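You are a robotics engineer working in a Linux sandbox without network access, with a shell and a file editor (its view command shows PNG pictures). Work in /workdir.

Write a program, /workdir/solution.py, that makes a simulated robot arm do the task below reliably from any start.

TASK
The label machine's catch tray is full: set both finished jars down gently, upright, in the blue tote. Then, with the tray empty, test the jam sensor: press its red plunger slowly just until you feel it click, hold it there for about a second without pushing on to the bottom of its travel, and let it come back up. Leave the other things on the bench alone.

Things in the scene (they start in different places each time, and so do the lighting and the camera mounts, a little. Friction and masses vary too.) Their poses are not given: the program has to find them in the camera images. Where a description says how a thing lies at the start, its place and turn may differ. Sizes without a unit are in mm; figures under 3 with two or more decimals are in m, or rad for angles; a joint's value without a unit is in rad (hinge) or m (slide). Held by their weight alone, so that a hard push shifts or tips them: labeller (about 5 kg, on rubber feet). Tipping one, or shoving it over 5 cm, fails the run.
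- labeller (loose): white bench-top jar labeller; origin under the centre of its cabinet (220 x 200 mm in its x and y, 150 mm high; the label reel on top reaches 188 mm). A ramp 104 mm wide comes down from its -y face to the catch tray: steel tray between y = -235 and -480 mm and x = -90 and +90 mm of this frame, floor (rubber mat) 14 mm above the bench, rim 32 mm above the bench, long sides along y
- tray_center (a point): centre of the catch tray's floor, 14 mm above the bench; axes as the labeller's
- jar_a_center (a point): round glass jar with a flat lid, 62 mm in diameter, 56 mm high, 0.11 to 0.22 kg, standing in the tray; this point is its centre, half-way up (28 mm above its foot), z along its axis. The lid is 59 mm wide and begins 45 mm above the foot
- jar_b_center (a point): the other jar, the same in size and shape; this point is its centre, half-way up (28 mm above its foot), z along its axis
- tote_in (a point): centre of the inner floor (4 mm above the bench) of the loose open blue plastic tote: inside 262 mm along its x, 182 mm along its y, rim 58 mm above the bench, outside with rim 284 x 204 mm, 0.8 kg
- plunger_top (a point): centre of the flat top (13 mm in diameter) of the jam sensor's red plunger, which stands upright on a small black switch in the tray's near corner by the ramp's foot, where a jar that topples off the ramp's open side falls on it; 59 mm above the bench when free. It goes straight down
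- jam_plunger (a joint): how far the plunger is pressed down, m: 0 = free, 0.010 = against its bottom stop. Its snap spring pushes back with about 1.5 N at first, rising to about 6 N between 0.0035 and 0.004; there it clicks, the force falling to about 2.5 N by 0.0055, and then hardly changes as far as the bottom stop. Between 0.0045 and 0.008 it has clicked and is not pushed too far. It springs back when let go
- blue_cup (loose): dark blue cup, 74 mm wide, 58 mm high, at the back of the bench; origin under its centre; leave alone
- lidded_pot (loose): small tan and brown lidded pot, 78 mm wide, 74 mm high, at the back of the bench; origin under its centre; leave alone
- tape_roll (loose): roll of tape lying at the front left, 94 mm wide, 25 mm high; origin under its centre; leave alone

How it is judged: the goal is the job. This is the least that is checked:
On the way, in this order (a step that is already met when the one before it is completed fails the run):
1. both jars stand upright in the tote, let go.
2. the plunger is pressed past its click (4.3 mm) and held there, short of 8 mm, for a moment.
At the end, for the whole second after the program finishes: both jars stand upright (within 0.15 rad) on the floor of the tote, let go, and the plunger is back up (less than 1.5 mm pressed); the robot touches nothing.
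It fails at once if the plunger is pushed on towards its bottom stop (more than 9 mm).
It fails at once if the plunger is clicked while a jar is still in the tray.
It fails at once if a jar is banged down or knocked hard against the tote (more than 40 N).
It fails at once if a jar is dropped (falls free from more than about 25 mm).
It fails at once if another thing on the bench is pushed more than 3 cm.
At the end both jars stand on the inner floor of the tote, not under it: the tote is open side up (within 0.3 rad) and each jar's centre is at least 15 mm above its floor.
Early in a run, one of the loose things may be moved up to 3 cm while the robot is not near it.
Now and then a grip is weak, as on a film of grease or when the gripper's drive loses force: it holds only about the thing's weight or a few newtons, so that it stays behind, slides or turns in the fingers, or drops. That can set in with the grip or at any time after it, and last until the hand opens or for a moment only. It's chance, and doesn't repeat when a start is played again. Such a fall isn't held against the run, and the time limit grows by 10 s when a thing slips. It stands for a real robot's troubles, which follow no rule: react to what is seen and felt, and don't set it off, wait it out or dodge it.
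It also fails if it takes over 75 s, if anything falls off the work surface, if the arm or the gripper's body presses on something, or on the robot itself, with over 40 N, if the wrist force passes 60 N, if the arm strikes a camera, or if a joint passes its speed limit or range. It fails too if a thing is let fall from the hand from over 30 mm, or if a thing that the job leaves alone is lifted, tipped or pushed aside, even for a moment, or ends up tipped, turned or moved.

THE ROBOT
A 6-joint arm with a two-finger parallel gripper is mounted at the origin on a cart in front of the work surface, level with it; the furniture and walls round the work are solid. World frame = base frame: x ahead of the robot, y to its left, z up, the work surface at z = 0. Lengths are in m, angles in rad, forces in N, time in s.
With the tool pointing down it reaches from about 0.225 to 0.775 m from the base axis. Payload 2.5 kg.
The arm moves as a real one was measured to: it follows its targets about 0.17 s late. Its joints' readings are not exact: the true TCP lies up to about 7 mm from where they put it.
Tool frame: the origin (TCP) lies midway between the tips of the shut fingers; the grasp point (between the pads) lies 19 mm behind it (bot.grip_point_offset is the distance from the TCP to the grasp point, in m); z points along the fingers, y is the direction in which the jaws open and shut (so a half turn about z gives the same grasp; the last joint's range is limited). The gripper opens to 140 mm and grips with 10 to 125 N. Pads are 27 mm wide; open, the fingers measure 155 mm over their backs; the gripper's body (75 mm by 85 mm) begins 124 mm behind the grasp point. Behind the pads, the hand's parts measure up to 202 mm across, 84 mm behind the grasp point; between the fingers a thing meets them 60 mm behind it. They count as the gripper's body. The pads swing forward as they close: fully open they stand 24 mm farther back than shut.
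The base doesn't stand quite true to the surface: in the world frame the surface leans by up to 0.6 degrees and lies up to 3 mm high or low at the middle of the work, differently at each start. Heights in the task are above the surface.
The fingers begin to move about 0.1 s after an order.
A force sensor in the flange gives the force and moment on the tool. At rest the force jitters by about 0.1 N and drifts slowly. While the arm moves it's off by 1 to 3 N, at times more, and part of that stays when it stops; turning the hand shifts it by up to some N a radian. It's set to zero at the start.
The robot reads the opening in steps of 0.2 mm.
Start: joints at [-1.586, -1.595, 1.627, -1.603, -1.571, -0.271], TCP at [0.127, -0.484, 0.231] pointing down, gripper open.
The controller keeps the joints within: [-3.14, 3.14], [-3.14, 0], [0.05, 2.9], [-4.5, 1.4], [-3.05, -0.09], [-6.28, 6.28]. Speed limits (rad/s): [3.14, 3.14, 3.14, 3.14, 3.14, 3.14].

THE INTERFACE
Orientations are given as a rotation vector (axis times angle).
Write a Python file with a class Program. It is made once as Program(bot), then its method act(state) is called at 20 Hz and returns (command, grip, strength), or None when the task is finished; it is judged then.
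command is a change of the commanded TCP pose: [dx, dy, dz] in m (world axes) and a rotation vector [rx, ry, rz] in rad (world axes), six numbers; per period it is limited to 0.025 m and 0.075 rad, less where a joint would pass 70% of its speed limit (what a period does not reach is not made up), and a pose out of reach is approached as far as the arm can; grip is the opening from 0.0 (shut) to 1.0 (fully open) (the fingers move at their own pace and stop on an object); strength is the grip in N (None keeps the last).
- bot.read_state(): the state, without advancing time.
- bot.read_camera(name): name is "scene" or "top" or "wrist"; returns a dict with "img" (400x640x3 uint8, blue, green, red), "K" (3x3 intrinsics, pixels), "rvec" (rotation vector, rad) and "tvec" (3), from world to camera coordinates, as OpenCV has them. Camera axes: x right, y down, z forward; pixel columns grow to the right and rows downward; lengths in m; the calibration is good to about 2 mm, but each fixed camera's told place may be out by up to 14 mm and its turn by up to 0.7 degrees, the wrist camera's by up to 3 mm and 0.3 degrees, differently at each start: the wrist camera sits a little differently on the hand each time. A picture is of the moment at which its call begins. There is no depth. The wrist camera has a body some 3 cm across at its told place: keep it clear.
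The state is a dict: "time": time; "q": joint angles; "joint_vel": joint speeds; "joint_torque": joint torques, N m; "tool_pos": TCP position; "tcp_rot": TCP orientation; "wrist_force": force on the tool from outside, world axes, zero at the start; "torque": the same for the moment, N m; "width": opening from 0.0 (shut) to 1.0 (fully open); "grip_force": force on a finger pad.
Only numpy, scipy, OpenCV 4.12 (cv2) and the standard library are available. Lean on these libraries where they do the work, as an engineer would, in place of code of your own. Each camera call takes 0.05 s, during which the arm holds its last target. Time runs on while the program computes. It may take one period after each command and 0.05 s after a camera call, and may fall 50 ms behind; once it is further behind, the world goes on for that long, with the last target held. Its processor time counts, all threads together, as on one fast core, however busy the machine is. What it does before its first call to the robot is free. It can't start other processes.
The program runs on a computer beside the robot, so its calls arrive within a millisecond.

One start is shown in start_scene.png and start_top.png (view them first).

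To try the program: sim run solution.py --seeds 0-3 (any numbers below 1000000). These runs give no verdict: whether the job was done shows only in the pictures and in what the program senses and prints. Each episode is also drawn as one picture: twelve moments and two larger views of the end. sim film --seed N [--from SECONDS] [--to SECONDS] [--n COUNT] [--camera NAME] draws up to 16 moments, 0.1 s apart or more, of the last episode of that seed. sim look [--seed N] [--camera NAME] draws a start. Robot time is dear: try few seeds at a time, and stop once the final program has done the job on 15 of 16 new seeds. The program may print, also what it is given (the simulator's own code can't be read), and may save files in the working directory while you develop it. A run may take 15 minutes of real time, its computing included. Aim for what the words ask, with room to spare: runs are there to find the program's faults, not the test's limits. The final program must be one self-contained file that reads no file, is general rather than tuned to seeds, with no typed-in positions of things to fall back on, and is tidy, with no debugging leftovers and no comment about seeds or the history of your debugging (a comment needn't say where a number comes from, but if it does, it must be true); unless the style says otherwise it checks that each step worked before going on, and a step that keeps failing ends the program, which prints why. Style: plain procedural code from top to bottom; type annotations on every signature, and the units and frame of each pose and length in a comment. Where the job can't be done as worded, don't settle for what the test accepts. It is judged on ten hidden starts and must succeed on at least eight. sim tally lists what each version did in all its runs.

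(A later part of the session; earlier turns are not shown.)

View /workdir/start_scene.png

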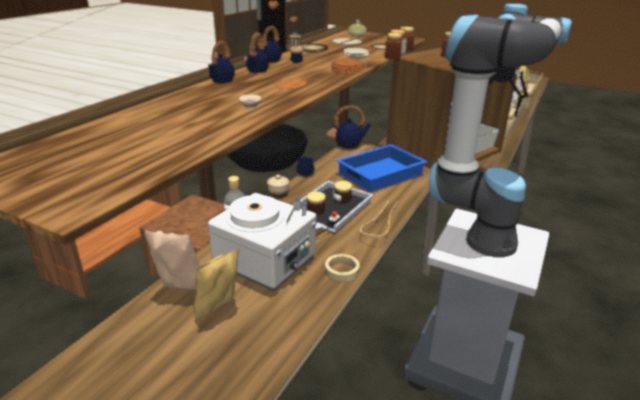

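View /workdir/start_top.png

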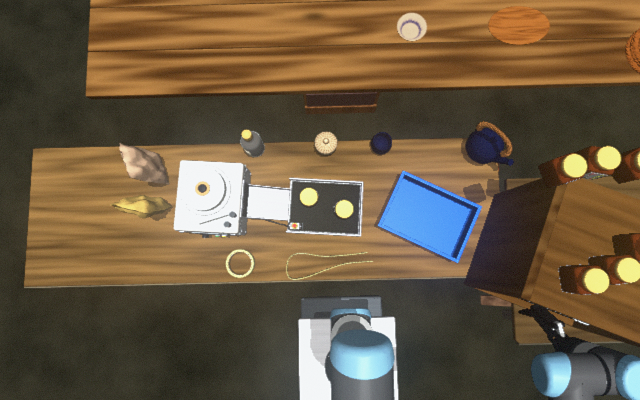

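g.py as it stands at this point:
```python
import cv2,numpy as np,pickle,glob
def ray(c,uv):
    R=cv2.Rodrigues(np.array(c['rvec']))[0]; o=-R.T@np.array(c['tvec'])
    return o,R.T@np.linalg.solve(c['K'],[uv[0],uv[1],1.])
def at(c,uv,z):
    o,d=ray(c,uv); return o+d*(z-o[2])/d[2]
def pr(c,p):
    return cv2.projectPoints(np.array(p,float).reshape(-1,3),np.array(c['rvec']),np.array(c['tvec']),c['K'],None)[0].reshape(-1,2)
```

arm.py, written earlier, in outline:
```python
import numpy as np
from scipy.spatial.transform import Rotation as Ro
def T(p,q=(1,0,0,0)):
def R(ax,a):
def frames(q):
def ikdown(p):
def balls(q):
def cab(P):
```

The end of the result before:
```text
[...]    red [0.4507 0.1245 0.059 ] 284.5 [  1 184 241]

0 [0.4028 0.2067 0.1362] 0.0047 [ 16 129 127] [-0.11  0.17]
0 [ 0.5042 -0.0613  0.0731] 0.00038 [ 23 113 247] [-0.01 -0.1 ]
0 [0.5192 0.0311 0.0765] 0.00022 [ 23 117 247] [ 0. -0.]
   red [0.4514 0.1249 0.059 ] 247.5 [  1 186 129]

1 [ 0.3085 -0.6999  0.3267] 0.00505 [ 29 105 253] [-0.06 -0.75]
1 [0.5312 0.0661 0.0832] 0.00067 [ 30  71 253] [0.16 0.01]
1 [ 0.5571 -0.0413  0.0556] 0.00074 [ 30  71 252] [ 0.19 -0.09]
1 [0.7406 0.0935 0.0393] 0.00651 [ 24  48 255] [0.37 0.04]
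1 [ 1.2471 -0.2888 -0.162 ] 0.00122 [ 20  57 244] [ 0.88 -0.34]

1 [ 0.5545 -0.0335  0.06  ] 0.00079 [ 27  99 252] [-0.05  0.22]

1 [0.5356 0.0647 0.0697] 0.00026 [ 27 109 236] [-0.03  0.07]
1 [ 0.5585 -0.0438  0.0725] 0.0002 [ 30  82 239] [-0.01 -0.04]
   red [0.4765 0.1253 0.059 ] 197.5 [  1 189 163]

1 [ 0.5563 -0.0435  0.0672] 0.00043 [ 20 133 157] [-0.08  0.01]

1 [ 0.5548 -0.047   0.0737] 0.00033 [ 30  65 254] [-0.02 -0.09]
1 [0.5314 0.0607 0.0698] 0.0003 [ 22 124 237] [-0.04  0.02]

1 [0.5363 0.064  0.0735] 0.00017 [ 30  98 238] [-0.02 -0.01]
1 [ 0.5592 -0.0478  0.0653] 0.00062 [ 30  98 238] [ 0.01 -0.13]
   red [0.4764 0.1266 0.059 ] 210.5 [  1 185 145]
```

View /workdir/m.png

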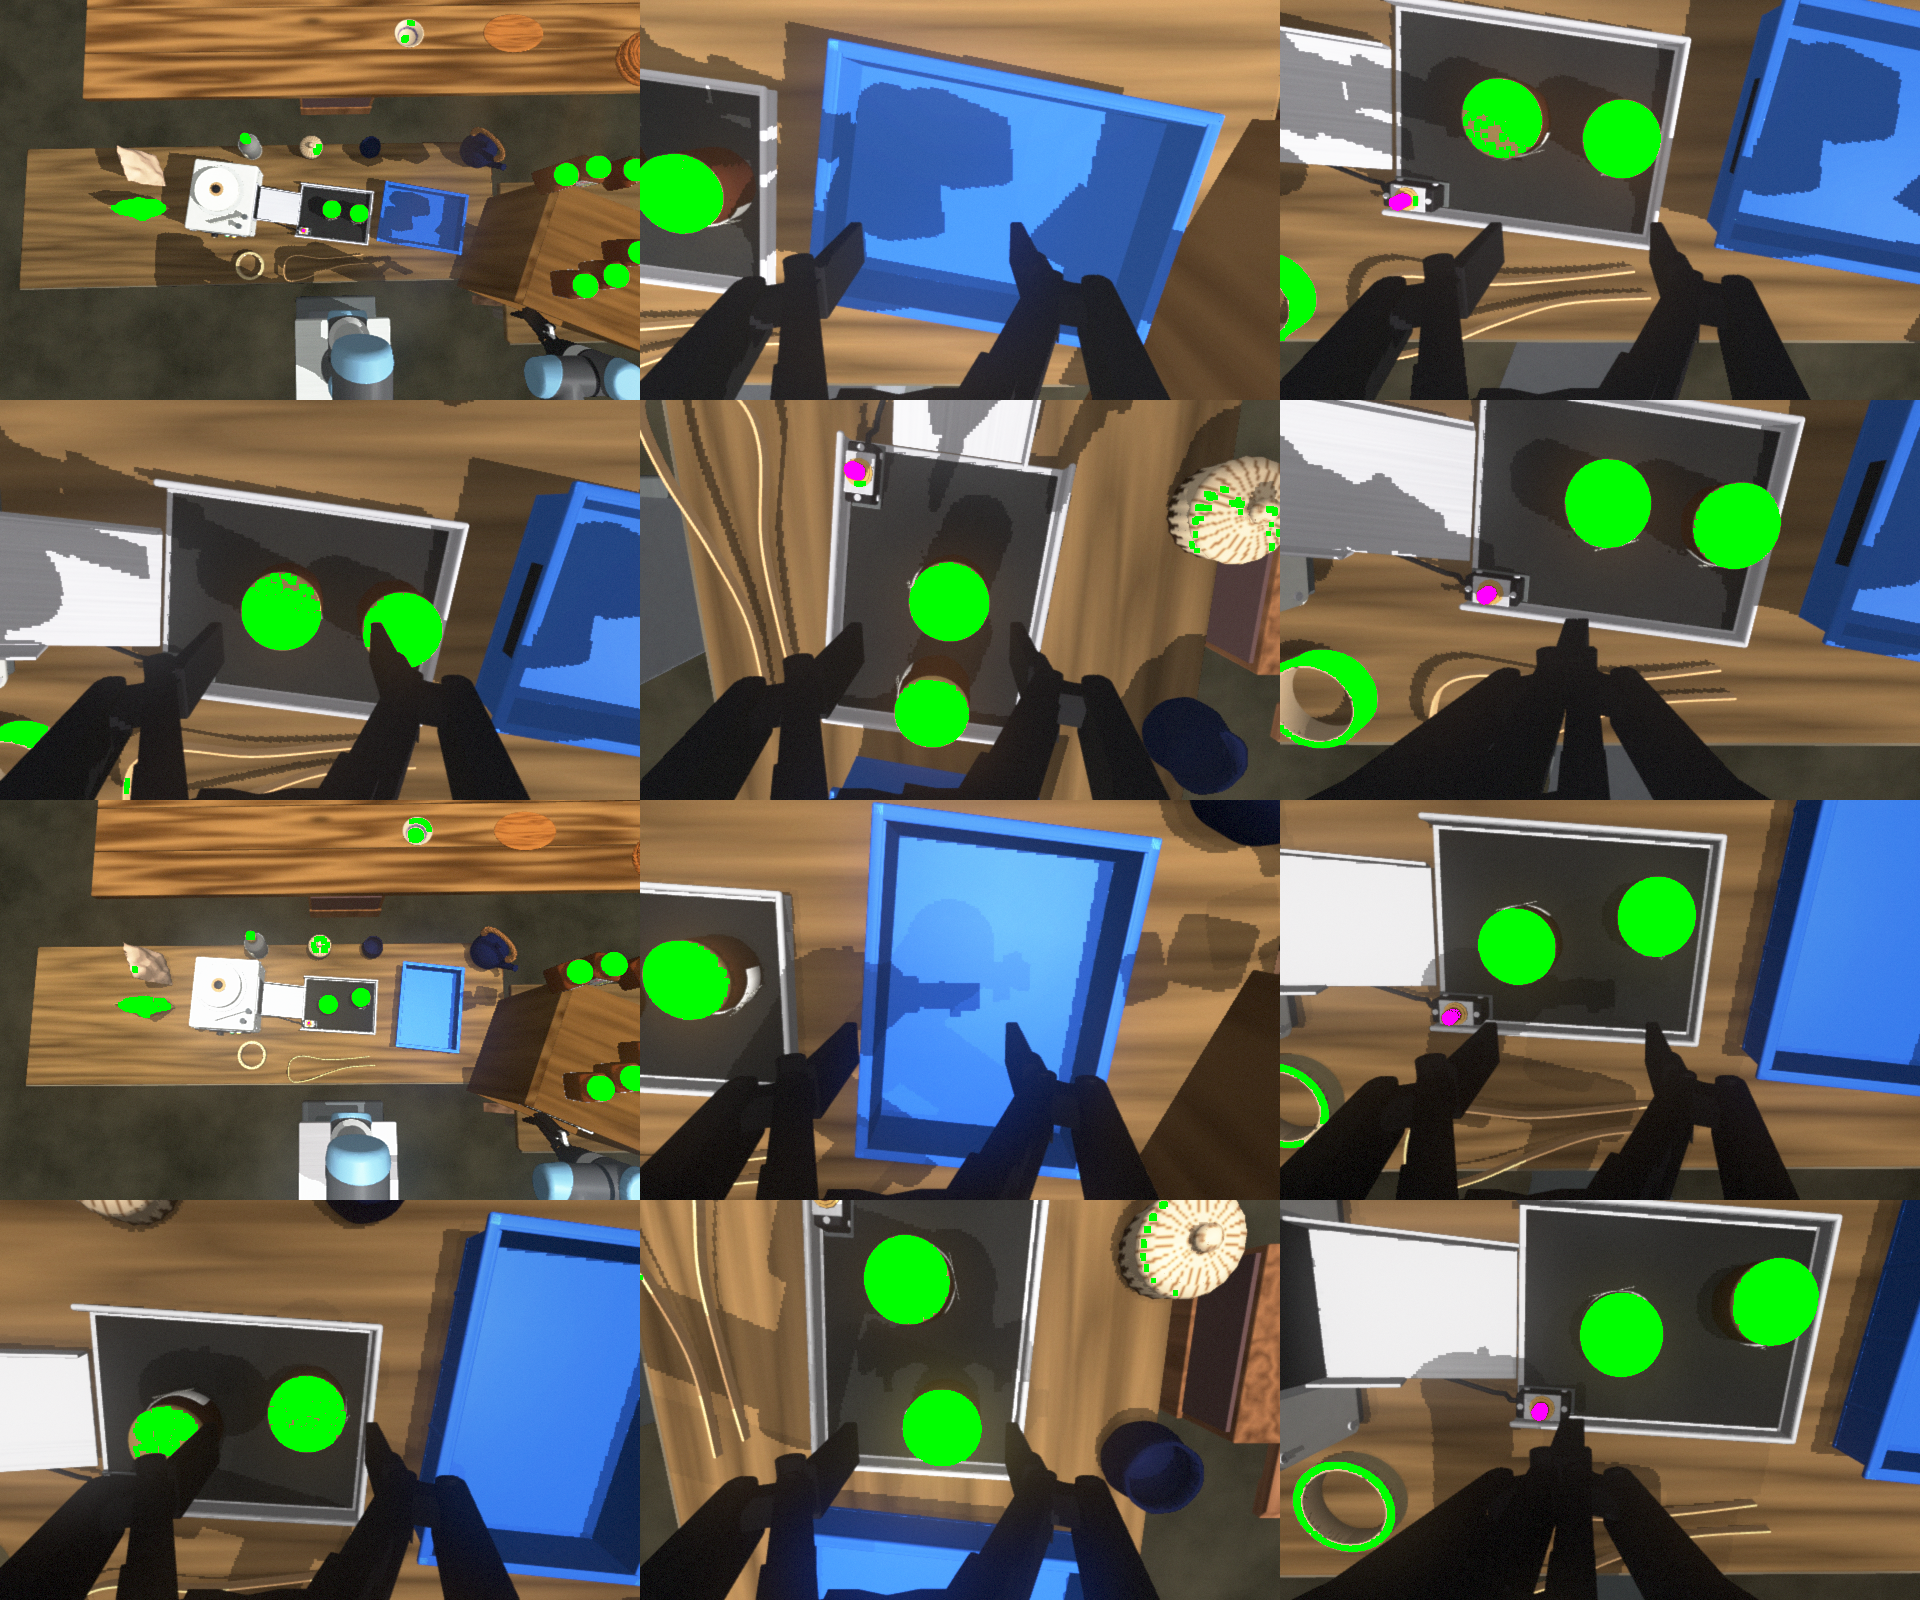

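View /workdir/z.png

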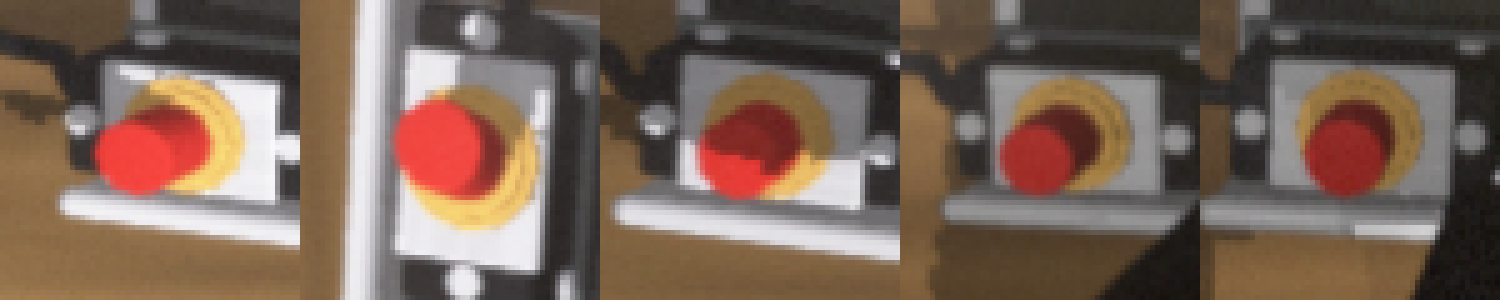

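```bash
cd /workdir; python3 - <<'E'
from g import *
from scipy.spatial.transform import Rotation as Ro
for k in (0,1):
    l,p=pickle.load(open(f'd/p{k}.pkl','rb'))
    for c,s in p[1:6]:
        R=Ro.from_rotvec(s['tcp_rot']).as_matrix();o=ray(c,(0,0))[0]
        print((R.T@(o-s['tool_pos'])).round(4),c['K'][0].round(1),pr(c,[s['tool_pos']+R@[.0135,0,0]]).round(1))
    im=p[5][0]['img'];print([ (y,np.where(im[y,260:330].max(1)<25)[0][[0,-1]]+260) for y in range(215,228) if (im[y,260:330].max(1)<25).sum()>3])
E
cat > solution.py <<'E'
"""Move both jars from the labeller's catch tray into the tote, then click the jam sensor.

Lengths are in m, angles in rad, forces in N and times in s. Positions are in the world (base)
frame unless a comment names another. A yaw is the heading of the tool's x axis (the side that
carries the wrist camera) about world z, with the fingers pointing down.
"""
from dataclasses import dataclass, field
from typing import Any, Callable, Generator, Optional

import cv2
import numpy as np
from scipy.optimize import least_squares
from scipy.spatial.transform import Rotation

Vec = np.ndarray
Order = tuple[list[float], float, float]  # pose change, opening, grip strength
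Steps = Generator[Order, None, Any]  # a routine that gives one order per control period

# Sizes of things (m); heights are above the bench.
JAR_RADIUS = 0.031
JAR_HEIGHT = 0.056
LID_RADIUS = 0.0295
LID_DEPTH = 0.011
TRAY_FLOOR = 0.014
TOTE_FLOOR = 0.004
TOTE_RIM = 0.058
TOTE_INNER = np.array([0.131, 0.091])  # half sizes, tote frame
TOTE_OUTER = np.array([0.142, 0.102])  # half sizes with the rim, tote frame
PLUNGER_TOP = 0.059
PLUNGER_RADIUS = 0.0065

# The hand (m, N).
FULL_OPENING = 0.140
PICK_OPENING = 0.090
RELEASE_OPENING = 0.078
PAD_WIDTH = 0.027
FINGER_THICKNESS = 0.016
GRASP_DEPTH = 0.033  # TCP below the top of the lid
GRIP_FORCE = 25.0

# Motion (m, s); heights are those of the TCP above the bench.
PERIOD = 0.05
TRAVEL_HEIGHT = 0.115
SWING_RADIUS = 0.32  # from the base axis: keeps the hand clear of furniture round the cart
RIM_CLEARANCE = 0.022  # of a carried jar's foot over the tote's rim
SLIDE_LIMIT = 0.006  # a jar that has slid this far in the fingers is set down and taken again
ATTEMPTS = 4


class StepFailed(Exception):
    """A step could not be done; the message says why."""


@dataclass
class Arm:
    """The robot, its latest state and what it was last told."""
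    bot: Any
    state: dict
    pos: Vec  # commanded TCP position, m, world
    rot: Rotation  # commanded TCP orientation, world
    opening: float = FULL_OPENING  # commanded gap between the pads, m
    strength: float = GRIP_FORCE  # N
    bench: float = 0.0  # world z of the bench as last measured, m


@dataclass
class View:
    """A picture and the place it was taken from."""
    hsv: np.ndarray  # hue in degrees, saturation and value from 0 to 1
    origin: Vec  # camera centre, m, world
    to_ray: np.ndarray  # 3x3, from a homogeneous pixel to a world direction


@dataclass
class Tote:
    centre: Vec  # x, y in m, world
    yaw: float  # heading of its long axis, rad, world


@dataclass
class Bench:
    """Where the things were last seen."""
    tote: Tote
    waiting: list[Vec]  # lid centres of jars still to move, m, world
    placed: list[Vec] = field(default_factory=list)  # lid centres of jars in the tote, m, world
    plunger: Optional[Vec] = None  # centre of its top, m, world


# ---------------------------------------------------------------- geometry

def heading(angle: float) -> Vec:
    """Horizontal unit vector (world x, y) at an angle in rad."""
    return np.array([np.cos(angle), np.sin(angle)])


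def down(yaw: float) -> Rotation:
    """World orientation of the tool pointing down at a yaw in rad."""
    return Rotation.from_euler("xz", [np.pi, yaw])


def yaw_of(rot: Rotation) -> float:
    """Yaw in rad of a world tool orientation."""
    axis = rot.apply([1.0, 0.0, 0.0])
    return float(np.arctan2(axis[1], axis[0]))


def depth_inside(points: Vec, tote: Tote, half: Vec) -> Vec:
    """How far (m) world points lie inside the tote's rectangle of the given half sizes (m)."""
    axes = np.array([heading(tote.yaw), heading(tote.yaw + np.pi / 2)])
    return (half - np.abs((points[..., :2] - tote.centre) @ axes.T)).min(axis=-1)


def finger_outline(yaw: float, opening: float) -> Vec:
    """Points on the outline of both fingers seen from above: m from the TCP, world x, y."""
    local = [(along, side * (opening / 2 + out))
             for along in (-PAD_WIDTH / 2, 0.0, PAD_WIDTH / 2)
             for out in (0.0, FINGER_THICKNESS) for side in (-1, 1)]
    return np.array(local) @ np.array([heading(yaw), heading(yaw + np.pi / 2)])


# ---------------------------------------------------------------- vision

def look(arm: Arm, camera: str = "wrist") -> View:
    shot = arm.bot.read_camera(camera)
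    to_world = cv2.Rodrigues(np.asarray(shot["rvec"], float))[0].T
    smooth = cv2.GaussianBlur(shot["img"].astype(np.float32) / 255, (3, 3), 0)
    return View(cv2.cvtColor(smooth, cv2.COLOR_BGR2HSV), -to_world @ np.ravel(shot["tvec"]),
                to_world @ np.linalg.inv(shot["K"]))


def on_plane(view: View, pixels: np.ndarray, z: float) -> Vec:
    """World x, y (m) at which the rays through the pixels meet the level plane at world z (m)."""
    pixels = pixels.reshape(-1, 2)
    rays = np.c_[pixels, np.ones(len(pixels))] @ view.to_ray.T
    return view.origin[:2] + rays[:, :2] * (z - view.origin[2]) / rays[:, 2:]


def outlines(mask: np.ndarray, speck: int) -> list[np.ndarray]:
    """Pixel outlines of the blobs in a mask, without parts thinner than `speck` pixels."""
    kernel = cv2.getStructuringElement(cv2.MORPH_ELLIPSE, (speck, speck))
    mask = cv2.morphologyEx(mask, cv2.MORPH_OPEN, kernel)
    return list(cv2.findContours(mask, cv2.RETR_EXTERNAL, cv2.CHAIN_APPROX_NONE)[0])


def area(outline: Vec) -> float:
    """Area in square m inside an outline given in m."""
    return cv2.contourArea(outline.astype(np.float32))


def yellow(view: View, least_hue: float) -> np.ndarray:
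    return cv2.inRange(view.hsv, (least_hue, 0.18, 0.38), (75.0, 0.8, 1.0))


def fit_lid(view: View, edge: Vec, z: float) -> tuple[Vec, float]:
    """Fit an upright lid to an outline (world x, y in m) laid on the plane at world z (m).

    Returns the centre of its top (m, world) and the share of the outline that fits.
    """
    eye = view.origin
    half_pixel = 0.5 * (eye[2] - z) * np.linalg.norm(view.to_ray[:, 0])

    def misfit(top: Vec) -> Vec:
        gaps = []
        for level in (top[2], top[2] - LID_DEPTH):
            scale = (eye[2] - z) / (eye[2] - level)
            centre = eye[:2] + (top[:2] - eye[:2]) * scale
            gaps.append(np.linalg.norm(edge - centre, axis=1) - LID_RADIUS * scale)
        return np.minimum(*gaps) + half_pixel

    fit = least_squares(misfit, [*edge.mean(axis=0), z], loss="cauchy", f_scale=0.001, max_nfev=30)
    return fit.x, float(np.mean(np.abs(fit.fun) < 0.0015 + half_pixel))


def find_lids(view: View, z: float) -> list[Vec]:
    """Centres (m, world) of the whole, upright lids at about world z (m)."""
    lids: list[Vec] = []
    # A lid in shadow is nearly the hue of the bench, so the strictest hue is tried first.
    for least_hue in (42.0, 37.0, 32.0):
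        for outline in outlines(yellow(view, least_hue), 5):
            edge = on_plane(view, outline, z)
            known = any(np.linalg.norm(edge.mean(axis=0) - lid[:2]) < JAR_RADIUS for lid in lids)
            if known or not 0.7 < area(edge) / (np.pi * LID_RADIUS ** 2) < 1.4:
                continue
            top, share = fit_lid(view, edge, z)
            if share > 0.85:
                lids.append(top)
    return lids


def find_plunger(view: View, z: float, near: Vec, reach: float) -> Optional[Vec]:
    """Centre (m, world) of the plunger's top at world z (m), within `reach` (m) of `near`."""
    red = (cv2.inRange(view.hsv, (0.0, 0.55, 0.25), (12.0, 1.0, 1.0))
           | cv2.inRange(view.hsv, (345.0, 0.55, 0.25), (360.0, 1.0, 1.0)))
    found = []
    for outline in outlines(red, 5):
        edge = on_plane(view, outline, z)
        middle = edge.mean(axis=0)
        if (0.55 < area(edge) / (np.pi * PLUNGER_RADIUS ** 2) < 2.6
                and np.linalg.norm(middle - near[:2]) < reach):
            # The plunger's side shows towards the camera, so its top is the blob's far end.
            away = middle - view.origin[:2]
            away /= np.linalg.norm(away)
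            top = middle + away * (((edge - middle) @ away).max() - PLUNGER_RADIUS)
            blob = cv2.drawContours(np.zeros_like(red), [outline], 0, 255, cv2.FILLED)
            found.append((cv2.mean(view.hsv, blob)[2], np.r_[top, z]))
    return max(found, key=lambda item: item[0])[1] if found else None


def tote_outline(view: View, z: float) -> Optional[Vec]:
    """Outer edge (world x, y in m) of the largest blue blob, laid on the plane at world z (m)."""
    blobs = outlines(cv2.inRange(view.hsv, (195.0, 0.42, 0.22), (228.0, 1.0, 1.0)), 3)
    if not blobs:
        return None
    blob = max(blobs, key=cv2.contourArea)
    hull = cv2.convexHull(blob)
    rows, columns = view.hsv.shape[:2]
    outer = [(u, v) for u, v in blob[::3, 0].tolist()
             if 1 < u < columns - 2 and 1 < v < rows - 2 and cv2.pointPolygonTest(hull, (u, v), True) < 3]
    return on_plane(view, np.array(outer), z) if len(outer) > 30 else None


def find_tote(view: View, z: float, last: Optional[Tote] = None) -> Optional[Tote]:
    """Fit the tote's rim at world z (m); a partly hidden tote needs its last known pose."""
    edge = tote_outline(view, z)
    if edge is None:
        return None
    if last is None:
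        centre, (length, breadth), degrees = cv2.minAreaRect(edge.astype(np.float32))
        last = Tote(np.array(centre), np.radians(degrees + (90 if length < breadth else 0)))

    def misfit(pose: Vec) -> Vec:
        return np.r_[depth_inside(edge, Tote(pose[:2], pose[2]), TOTE_OUTER), 0.1 * (pose[:2] - last.centre)]

    fit = least_squares(misfit, [*last.centre, last.yaw], loss="soft_l1", f_scale=0.002, max_nfev=40)
    return Tote(fit.x[:2], fit.x[2]) if np.mean(np.abs(fit.fun) < 0.008) > 0.7 else None


def lid_edge_slope(arm: Arm) -> Optional[float]:
    """Slope (across over down) of the wrist camera's ray to the near edge of the lid in the hand.

    That edge shows against the dark jar whatever lies below. None if no lid is seen there.
    """
    view = look(arm)
    rot = Rotation.from_rotvec(arm.bot.read_state()["tcp_rot"])
    eye = rot.inv().apply(view.origin - arm.state["tool_pos"])
    offsets = np.arange(0.0, 0.05, 0.0005)  # tool x, m, in the plane of a freshly gripped lid
    points = arm.state["tool_pos"] + rot.apply(np.c_[offsets, 0 * offsets, 0 * offsets - GRASP_DEPTH])
    pixels = (points - view.origin) @ np.linalg.inv(view.to_ray).T
    u, v = np.rint(pixels[:, :2] / pixels[:, 2:]).astype(int).T
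    on_lid = yellow(view, 28.0)[v, u] > 0
    if not on_lid[0] or on_lid.all():
        return None
    return float((eye[0] - offsets[np.argmin(on_lid)]) / (-eye[2] - GRASP_DEPTH))


# ---------------------------------------------------------------- motion

def step(arm: Arm, pos: Vec, rot: Rotation) -> Steps:
    """One period's order towards a world TCP pose (m), cut to what a period allows."""
    shift, turn = pos - arm.pos, (rot * arm.rot.inv()).as_rotvec()
    share = 1 / max(1.0, np.linalg.norm(shift) / 0.024, np.linalg.norm(turn) / 0.072)
    arm.pos = arm.pos + share * shift
    arm.rot = Rotation.from_rotvec(share * turn) * arm.rot
    yield [*(share * shift), *(share * turn)], arm.opening / FULL_OPENING, arm.strength


def wait(arm: Arm, seconds: float) -> Steps:
    """Hold still; returns the mean upward force on the tool, N."""
    forces = []
    for _ in range(round(seconds / PERIOD)):
        yield from step(arm, arm.pos, arm.rot)
        forces.append(arm.state["wrist_force"][2])
    return float(np.mean(forces))


def settle(arm: Arm) -> Steps:
    """Wait until the arm has caught up with its target."""
    for _ in range(20):
        yield from step(arm, arm.pos, arm.rot)
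        lag = np.linalg.norm(arm.state["tool_pos"] - arm.pos)
        if lag < 0.001 and np.abs(arm.state["joint_vel"]).max() < 0.02:
            return
    arm.pos, arm.rot = np.array(arm.state["tool_pos"]), Rotation.from_rotvec(arm.state["tcp_rot"])


def follow(arm: Arm, path: Callable[[float], tuple[Vec, Rotation]], seconds: float,
           stop: Optional[Callable[[], bool]] = None) -> Steps:
    """Run smoothly along world TCP poses path(0..1); returns False if `stop` cut it short."""
    count = int(np.ceil(seconds / PERIOD))
    for share in np.arange(1, count + 1) / count:
        yield from step(arm, *path(share * share * (3 - 2 * share)))
        if stop is not None and stop():
            return False
    return True


def move(arm: Arm, pos: Vec, rot: Optional[Rotation] = None, speed: float = 0.25,
         stop: Optional[Callable[[], bool]] = None) -> Steps:
    """Go straight to a world TCP pose (m) at a mean speed in m/s; False if `stop` cut it short."""
    start, start_rot = arm.pos, arm.rot
    turn = np.zeros(3) if rot is None else (rot * start_rot.inv()).as_rotvec()
    distance = np.linalg.norm(pos - start)
    seconds = max(distance / speed, np.sqrt(5 * distance), np.linalg.norm(turn) / 0.9, 0.15)

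    def path(share: float) -> tuple[Vec, Rotation]:
        return start + share * (pos - start), Rotation.from_rotvec(share * turn) * start_rot

    return (yield from follow(arm, path, seconds, stop))


def rise(arm: Arm, height: float = TRAVEL_HEIGHT) -> Steps:
    """Go straight up until the TCP is `height` (m) above the bench."""
    yield from move(arm, np.r_[arm.pos[:2], arm.bench + height])


def hover(arm: Arm, target: Vec, yaw: float, height: float = TRAVEL_HEIGHT) -> Steps:
    """Stop with the wrist camera straight above a world point (m), the TCP `height` (m) up."""
    tool = Rotation.from_rotvec(arm.state["tcp_rot"])
    camera = tool.inv().apply(look(arm).origin - arm.state["tool_pos"])  # m, tool frame
    yield from move(arm, np.r_[target[:2] - down(yaw).apply(camera)[:2], arm.bench + height], down(yaw))
    yield from settle(arm)


def swing_out(arm: Arm, target: Vec) -> Steps:
    """Draw the hand in towards the base, then swing it round until it faces a world point (m)."""
    start, height = np.arctan2(arm.pos[1], arm.pos[0]), arm.pos[2]
    turn = np.arctan2(target[1], target[0]) - start
    yield from move(arm, np.r_[SWING_RADIUS * heading(start), height])
    start_yaw = yaw_of(arm.rot)

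    def path(share: float) -> tuple[Vec, Rotation]:
        return np.r_[SWING_RADIUS * heading(start + share * turn), height], down(start_yaw + share * turn)

    yield from follow(arm, path, max(abs(turn) / 0.9, 0.2))


def lower_until_touch(arm: Arm, lowest: float, speed: float, force: float) -> Steps:
    """Creep down at `speed` (m/s) until pushed up by `force` (N) or at world z `lowest` (m).

    Returns whether it touched; the target is then taken back to where the touch was felt.
    """
    free = yield from wait(arm, 0.15)
    while arm.state["tool_pos"][2] > lowest + 0.0005 and arm.pos[2] > lowest - 0.005:
        yield from step(arm, arm.pos - [0, 0, speed * PERIOD], arm.rot)
        if arm.state["wrist_force"][2] - free > force:
            yield from step(arm, np.r_[arm.pos[:2], arm.state["tool_pos"][2]], arm.rot)
            return True
    return False


def set_fingers(arm: Arm, opening: float) -> Steps:
    """Order an opening (m) and wait until the fingers have stopped."""
    arm.opening = opening
    yield from wait(arm, 0.2)
    for _ in range(30):
        before = arm.state["width"]
        yield from wait(arm, 0.1)
        if abs(arm.state["width"] - before) < 0.003:
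            return


def holding(arm: Arm) -> bool:
    """Whether the pads stand a jar's width apart."""
    return 0.050 < arm.state["width"] * FULL_OPENING < 0.070


def pushed(arm: Arm, force: float) -> Callable[[], bool]:
    """A test for the wrist force having changed by `force` (N) from what it is now."""
    free = np.array(arm.state["wrist_force"])
    return lambda: bool(np.linalg.norm(arm.state["wrist_force"] - free) > force)


# ---------------------------------------------------------------- planning

YAWS = np.radians(np.arange(-70, 111, 10))  # every jaw direction, the camera away from the arm


def clearance(points: Vec, bench: Bench, jars: list[Vec]) -> Vec:
    """Distance (m) of world points from the tote's walls, the given jars and the jam sensor."""
    room = np.maximum(depth_inside(points, bench.tote, TOTE_INNER), -depth_inside(points, bench.tote, TOTE_OUTER))
    for jar in jars:
        room = np.minimum(room, np.linalg.norm(points - jar[:2], axis=-1) - JAR_RADIUS)
    if bench.plunger is not None:
        room = np.minimum(room, np.linalg.norm(points - bench.plunger[:2], axis=-1) - 0.02)
    return room


def best_yaw(at: Vec, opening: float, bench: Bench, jars: list[Vec], near: float) -> tuple[float, float]:
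    """The yaw close to `near` (rad) that leaves room for the fingers at a world point, and that room (m)."""
    fingers = at[:2] + np.array([finger_outline(yaw, opening) for yaw in YAWS])
    room = clearance(fingers, bench, jars).min(axis=1)
    best = np.argmax(np.minimum(room, 0.02) - 0.004 * np.abs(YAWS - near))
    return float(YAWS[best]), float(room[best])


def choose_spot(bench: Bench, near_yaw: float) -> tuple[Vec, float]:
    """A free spot in the tote (world x, y in m) and the yaw (rad) to set a jar down with.

    Spots towards the robot's left are preferred: the forearm trails on the hand's right, where
    furniture stands beside the bench. The first jar's spot leaves a good one for the second.
    """
    tote = bench.tote
    grid = np.mgrid[-0.08:0.081:0.01, -0.04:0.041:0.01].reshape(2, -1).T  # m, tote frame
    spots = tote.centre + grid @ np.array([heading(tote.yaw), heading(tote.yaw + np.pi / 2)])
    fingers = spots[:, None, None] + np.array([finger_outline(yaw, RELEASE_OPENING) for yaw in YAWS])
    finger_room = clearance(fingers, bench, bench.placed).min(axis=2)
    jar_room = clearance(spots, bench, bench.placed) - JAR_RADIUS
    score = np.minimum(np.minimum(finger_room.max(axis=1), jar_room), 0.022) + 0.1 * spots[:, 1]
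    if not bench.placed:
        apart = np.linalg.norm(spots[:, None] - spots, axis=2) > 2 * JAR_RADIUS + 0.025
        partner = np.where(apart, score, -np.inf).max(axis=1)
        score = np.minimum(score, partner) - 0.001 * spots[:, 1]
    spot = spots[np.argmax(score)]
    return spot, best_yaw(spot, RELEASE_OPENING, bench, bench.placed, near_yaw)[0]


# ---------------------------------------------------------------- the job

def survey(arm: Arm) -> Steps:
    """Find tote and jars from above, then the plunger from close by. Returns the Bench."""
    lid_z = TRAY_FLOOR + JAR_HEIGHT
    for _ in range(ATTEMPTS):
        view = look(arm, "top")
        tote = find_tote(view, TOTE_RIM)
        lids = [lid for lid in rough_lids(view, lid_z) if 0.25 < np.linalg.norm(lid[:2]) < 0.75]
        if tote is not None and len(lids) >= 2:
            break
        yield from wait(arm, 0.2)
    else:
        raise StepFailed("the top camera does not show the tote and two jars")
    lids.sort(key=lambda lid: np.linalg.norm(lid[:2] - tote.centre))
    bench = Bench(tote, lids[:2])
    middle = np.mean(bench.waiting, axis=0)
    arm.opening = PICK_OPENING
    yield from swing_out(arm, tote.centre)
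    for height in (0.14, 0.18, 0.22):
        yield from hover(arm, middle, 0.0, height)
        view = look(arm)
        lids = [lid for lid in find_lids(view, lid_z) if np.linalg.norm(lid[:2] - middle[:2]) < 0.14]
        bench.plunger = find_plunger(view, PLUNGER_TOP, middle, 0.24)
        if len(lids) == 2 and bench.plunger is not None:
            bench.waiting = sorted(lids, key=lambda lid: np.linalg.norm(lid[:2] - tote.centre))
            return bench
    raise StepFailed("the wrist camera does not show two jars and the plunger in the tray")


def rough_lids(view: View, z: float) -> list[Vec]:
    """Centres (m, world) of the round yellow blobs of a lid's size at world z (m), from afar."""
    lids = []
    for outline in outlines(yellow(view, 40.0), 5):
        edge = on_plane(view, outline, z)
        centre, radius = cv2.minEnclosingCircle(edge.astype(np.float32))
        if 0.8 < radius / LID_RADIUS < 1.2 and area(edge) > 0.7 * np.pi * radius ** 2:
            lids.append(np.r_[centre, z])
    return lids


def measure_lid(arm: Arm, guess: Vec, yaw: float, reach: float) -> Steps:
    """Look straight down on the lid within `reach` (m) of a world point; its centre (m, world) or None."""
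    lid = None
    for _ in range(3):
        yield from hover(arm, guess, yaw)
        lids = [top for top in find_lids(look(arm), guess[2]) if np.linalg.norm(top[:2] - guess[:2]) < reach]
        if not lids:
            yaw += 0.3
            continue
        lid = min(lids, key=lambda top: np.linalg.norm(top[:2] - guess[:2]))
        if np.linalg.norm(lid[:2] - guess[:2]) < 0.025:
            break
        guess = np.r_[lid[:2], guess[2]]
    return lid


def grip_jar(arm: Arm, lid: Vec, yaw: float) -> Steps:
    """Close the fingers on the jar with its lid at a world point (m); returns whether it is held."""
    yield from move(arm, np.r_[lid[:2], lid[2] + 0.02], down(yaw))
    if (yield from move(arm, lid - [0, 0, GRASP_DEPTH], speed=0.07, stop=pushed(arm, 10.0))):
        yield from settle(arm)
        yield from set_fingers(arm, 0.0)
        if holding(arm):
            return True
    yield from set_fingers(arm, PICK_OPENING)
    yield from rise(arm)
    return False


def set_down(arm: Arm, touch_z: float) -> Steps:
    """Lower the jar, expected to land with the TCP at world z `touch_z` (m), and let go."""
    if arm.pos[2] > touch_z + 0.010:
        yield from move(arm, np.r_[arm.pos[:2], touch_z + 0.010], speed=0.07, stop=pushed(arm, 6.0))
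        yield from settle(arm)
    yield from lower_until_touch(arm, touch_z - 0.010, 0.010, 3.0)
    yield from set_fingers(arm, RELEASE_OPENING)
    yield from rise(arm)
    arm.opening = PICK_OPENING


def move_jar(arm: Arm, bench: Bench) -> Steps:
    """Put the next jar in the tote."""
    guess = bench.waiting.pop(0)
    others = bench.waiting + bench.placed
    for _ in range(ATTEMPTS):
        yaw = best_yaw(guess, PICK_OPENING, bench, others, yaw_of(arm.rot))[0]
        lid = yield from measure_lid(arm, guess, yaw, 0.05)
        if lid is None:
            raise StepFailed("the jar is not to be seen upright")
        print("lid", lid, guess)
        if depth_inside(lid, bench.tote, TOTE_INNER) > 0:
            bench.placed.append(lid)
            return
        guess = lid
        arm.bench = lid[2] - JAR_HEIGHT - TRAY_FLOOR
        if not (yield from grip_jar(arm, lid, best_yaw(lid, PICK_OPENING, bench, others, yaw)[0])):
            continue
        print("grip", arm.state["time"], lid_edge_slope(arm))
        carry_z = arm.bench + TOTE_RIM + RIM_CLEARANCE + JAR_HEIGHT - GRASP_DEPTH
        yield from move(arm, np.r_[arm.pos[:2], carry_z], speed=0.1)
        yield from settle(arm)
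        print("lift", arm.state["time"], lid_edge_slope(arm))
        if not holding(arm):
            yield from set_fingers(arm, PICK_OPENING)
            continue
        spot, yaw = choose_spot(bench, yaw_of(arm.rot))
        yield from move(arm, np.r_[spot, carry_z], down(yaw), speed=0.2)
        yield from settle(arm)
        tote = find_tote(look(arm), arm.bench + TOTE_RIM, bench.tote)
        print("tote", bench.tote, tote, lid_edge_slope(arm))
        if tote is None:
            raise StepFailed("the tote is not to be seen under the hand")
        bench.tote = tote
        spot, yaw = choose_spot(bench, yaw_of(arm.rot))
        yield from move(arm, np.r_[spot, carry_z], down(yaw))
        yield from set_down(arm, arm.bench + TOTE_FLOOR + JAR_HEIGHT - GRASP_DEPTH)
        guess = np.r_[spot, arm.bench + TOTE_FLOOR + JAR_HEIGHT]
    raise StepFailed("the jar could not be moved")


def click_plunger(arm: Arm, bench: Bench) -> Steps:
    """Press the plunger just past its click, hold it there and let it up."""
    arm.opening = 0.0
    z = arm.bench + PLUNGER_TOP
    yield from hover(arm, bench.plunger, 0.0, 0.10)
    top = find_plunger(look(arm), z, bench.plunger, 0.05)
    print("plunger", top, bench.plunger)
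    if top is None:
        raise StepFailed("the plunger is not to be seen")
    yield from move(arm, top + [0, 0, 0.02])
    yield from move(arm, top + [0, 0, 0.010])
    yield from settle(arm)
    look(arm)
    free = yield from wait(arm, 0.3)
    peak, peak_z = 0.0, arm.pos[2]
    while arm.pos[2] > z - 0.018:
        yield from step(arm, arm.pos - [0, 0, (0.005 if peak < 2.0 else 0.002) * PERIOD], arm.rot)
        force = arm.state["wrist_force"][2] - free
        if force > peak:
            peak, peak_z = force, arm.state["tool_pos"][2]
        if force > 10 or (peak > 4 and force < peak - 1.8):
            break
    print("peak", peak, peak_z - z, arm.state["time"])
    yield from move(arm, np.r_[arm.pos[:2], peak_z - 0.0022])
    yield from wait(arm, 1.1)
    yield from move(arm, top + [0, 0, 0.005], speed=0.015)
    yield from rise(arm)
    yield from settle(arm)


def do_job(arm: Arm) -> Steps:
    try:
        bench = yield from survey(arm)
        while bench.waiting:
            yield from move_jar(arm, bench)
        yield from click_plunger(arm, bench)
        print("Done: both jars are in the tote and the jam sensor clicked.")
    except StepFailed as reason:
        print(f"Stopped: {reason}.")


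class Program:
    def __init__(self, bot: Any) -> None:
        state = bot.read_state()
        self.arm = Arm(bot, state, np.array(state["tool_pos"]), Rotation.from_rotvec(state["tcp_rot"]))
        self.orders = do_job(self.arm)

    def act(self, state: dict) -> Optional[Order]:
        self.arm.state = state
        return next(self.orders, None)
E
cat > logwrap.txt <<'E'


_P=Program
class Program(_P):
    def __init__(s,bot):
        s.log=[];s.pics=[]
        class B:
            grip_point_offset=bot.grip_point_offset
            def read_state(_): return bot.read_state()
            def read_camera(_,n):
                st=bot.read_state(); c=bot.read_camera(n); s.pics.append((c,st,n)); return c
        super().__init__(B())
        import time; s.name=f'/workdir/d/r{time.time():.0f}_{np.random.default_rng().integers(999)}.pkl'; s.n=0
        print(s.name)
    def act(s,st):
        r=super().act(st); s.log.append((st,s.arm.pos.copy(),s.arm.opening))
        if r is None:
            import pickle; pickle.dump((s.log,s.pics),open(s.name,'wb'))
        return r
E
cat > t2.py <<'E'
from g import *
import solution as S, time
class A: pass
def V(c):
    a=A();a.bot=A();a.bot.read_camera=lambda n:c;return S.look(a)
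if __name__=="__main__":
    T=pickle.load(open(glob.glob('d/s0*')[0],'rb'))['top']
    for i in range(48):
        v=V({**T,'img':cv2.imread(f'L/{i}.png')});t=S.find_tote(v,.058)
        l=[x for x in S.rough_lids(v,.07) if .25<np.linalg.norm(x[:2])<.75]
        if t is None or len(l)!=2: print(i,t,l)
    for k in (0,1):
        l,p=pickle.load(open(f'd/p{k}.pkl','rb'));t=S.find_tote(V(p[0][0]),.058);print(t,S.find_tote(V(p[1][0]),.058,t))
        for c,s in p[1:6]:
            t0=time.process_time();v=V(c);print(np.round(S.find_lids(v,.07),4).tolist(),S.find_plunger(v,.059,np.array([.52,0]),.24),time.process_time()-t0)
    import arm
    for x,y,a in np.load('totes.npy'):
        b=S.Bench(S.Tote(np.array([x,y]),a),[]);o=[]
        for j in (0,1):
            s,yw=S.choose_spot(b,0.);o+=[round(arm.clear([*s,.027])*1e3),round(1e3*S.best_yaw(s,.078,b,b.placed,0)[1]),round(1e3*(S.clearance(s,b,b.placed)-.031)),round(np.degrees(yw))];b.placed.append(s)
        print(o,end=';')
E
python3 t2.py
```

```text
[ 0.0806  0.0159 -0.2246] [363.9   0.  322.4] [[297.4 217.4]]
[ 0.0806  0.0159 -0.2245] [363.9   0.  322.4] [[297.4 217.4]]
[ 0.0806  0.0159 -0.2246] [363.9   0.  322.4] [[297.4 217.4]]
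[ 0.0806  0.0159 -0.2245] [363.9   0.  322.4] [[297.4 217.4]]
[ 0.0806  0.0159 -0.2246] [363.9   0.  322.4] [[297.4 217.4]]
[]
[ 0.0806  0.0159 -0.2246] [363.9   0.  322.4] [[297.4 217.4]]
[ 0.0806  0.0159 -0.2245] [363.9   0.  322.4] [[297.3 217.4]]
[ 0.0806  0.0159 -0.2245] [363.9   0.  322.4] [[297.4 217.4]]
[ 0.0806  0.0159 -0.2245] [363.9   0.  322.4] [[297.4 217.4]]
[ 0.0806  0.0159 -0.2245] [363.9   0.  322.4] [[297.4 217.4]]
[(220, array([282, 294])), (227, array([285, 301]))]
4 Tote(centre=array([ 0.51112142, -0.25446309]), yaw=np.float64(3.1037181322547527)) [array([ 0.48324347, -0.06763225,  0.07      ]), array([0.55062675, 0.06165203, 0.07      ]), array([0.7233727 , 0.13024057, 0.07      ])]
Tote(centre=array([ 0.48102227, -0.29093731]), yaw=np.float64(1.3875682258739979)) Tote(centre=array([ 0.48475666, -0.30183364]), yaw=np.float64(1.3973460710559669))
[[0.5002, -0.0549, 0.0697]] None 0.044617145999999996
[[0.5026, -0.0616, 0.0661], [0.5186, 0.032, 0.0718]] [0.44958402 0.12727616 0.059     ] 0.016223005000000068
[[0.5176, 0.0314, 0.0735]] None 0.03776088699999991
[[0.4998, -0.0826, 0.046], [0.517, 0.0243, 0.0586]] [0.4495811  0.12482917 0.059     ] 0.024352507000000134
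[[0.5028, -0.0719, 0.0518], [0.5187, 0.029, 0.0586]] [0.45057675 0.12617038 0.059     ] 0.021747769999999944
Tote(centre=array([ 0.52397547, -0.26533472]), yaw=np.float64(3.0306126760962564)) Tote(centre=array([ 0.52794942, -0.27288955]), yaw=np.float64(3.0287647686717154))
[[0.5555, -0.0379, 0.0652]] None 0.014587007999999901
[[0.5586, -0.0461, 0.0617], [0.5359, 0.0642, 0.0717]] [0.47526154 0.12726636 0.059     ] 0.01611587800000014
[[0.5568, -0.0437, 0.0695]] None 0.01115598299999987
[[0.5551, -0.0455, 0.0787], [0.5318, 0.0605, 0.0719]] None 0.030258640000000003
[[0.5357, 0.0625, 0.0599], [0.5596, -0.0548, 0.0533]] [0.47567475 0.12711094 0.059     ] 0.017183954999999917
[46, 20, 30, 40, 35, 24, 30, 0];[70, 21, 30, 50, 53, 20, 29, 30];[89, 21, 30, -50, 113, 20, 29, -30];[107, 24, 30, -60, 87, 21, 38, -40];[91, 25, 30, 60, 69, 22, 38, 40];[75, 20, 30, -60, 80, 21, 38, 40];[93, 22, 30, -30, 124, 22, 23, 0];[85, 23, 30, 10, 109, 24, 20, -40];[126, 23, 30, 0, 155, 24, 20, -50];[100, 24, 30, 20, 114, 24, 20, -30];[69, 26, 30, -40, 97, 25, 23, 0];[88, 24, 30, 60, 62, 21, 38, 40];[85, 24, 30, 0, 110, 23, 30, 50];[87, 20, 30, -60, 59, 21, 38, 40];[45, 30, 30, 0, 106, 24, 20, 60];[97, 20, 30, 50, 77, 24, 29, 40];[101, 41, 30, 0, 164, 24, 20, 70];[104, 22, 30, -60, 120, 26, 30, 0];[93, 23, 30, 0, 125, 24, 20, -50];[123, 20, 30, 40, 105, 24, 30, 0];[58, 37, 30, 0, 117, 20, 20, 60];[100, 25, 30, 30, 94, 26, 23, -10];[84, 28, 30, 0, 131, 21, 20, 50];[97, 22, 30, 50, 101, 20, 29, 30];[103, 19, 30, 50, 120, 23, 29, 40];[87, 20, 30, 40, 72, 24, 30, 0];[114, 19, 30, -50, 137, 23, 29, -40];[40, 23, 30, 30, 36, 20, 23, 0];[74, 19, 30, 0, 100, 22, 20, -40];[94, 20, 30, 0, 121, 21, 20, -40];[84, 41, 30, 0, 134, 24, 20, -70];[61, 20, 30, -50, 84, 24, 29, -40];[83, 22, 30, 0, 142, 20, 20, 40];[43, 24, 30, 30, 40, 20, 23, 0];[43, 23, 30, 40, 36, 25, 30, 0];[47, 24, 30, 0, 60, 23, 30, 50];[93, 22, 30, -60, 106, 20, 29, -40];[110, 22, 30, -60, 108, 20, 29, 40];[100, 20, 30, 0, 126, 22, 20, -40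];[59, 47, 30, 0, 122, 20, 20, 70];[144, 25, 30, 40, 134, 26, 23, 0];[93, 28, 30, 0, 131, 21, 20, -50];[119, 24, 30, 0, 99, 22, 30, 50];[57, 38, 30, 0, 119, 20, 20, 60];[58, 43, 30, 0, 120, 24, 20, 70];[93, 43, 30, 0, 143, 23, 20, -70];[79, 21, 30, -20, 125, 20, 20, 20];[95, 26, 30, -40, 123, 25, 23, 0];
```

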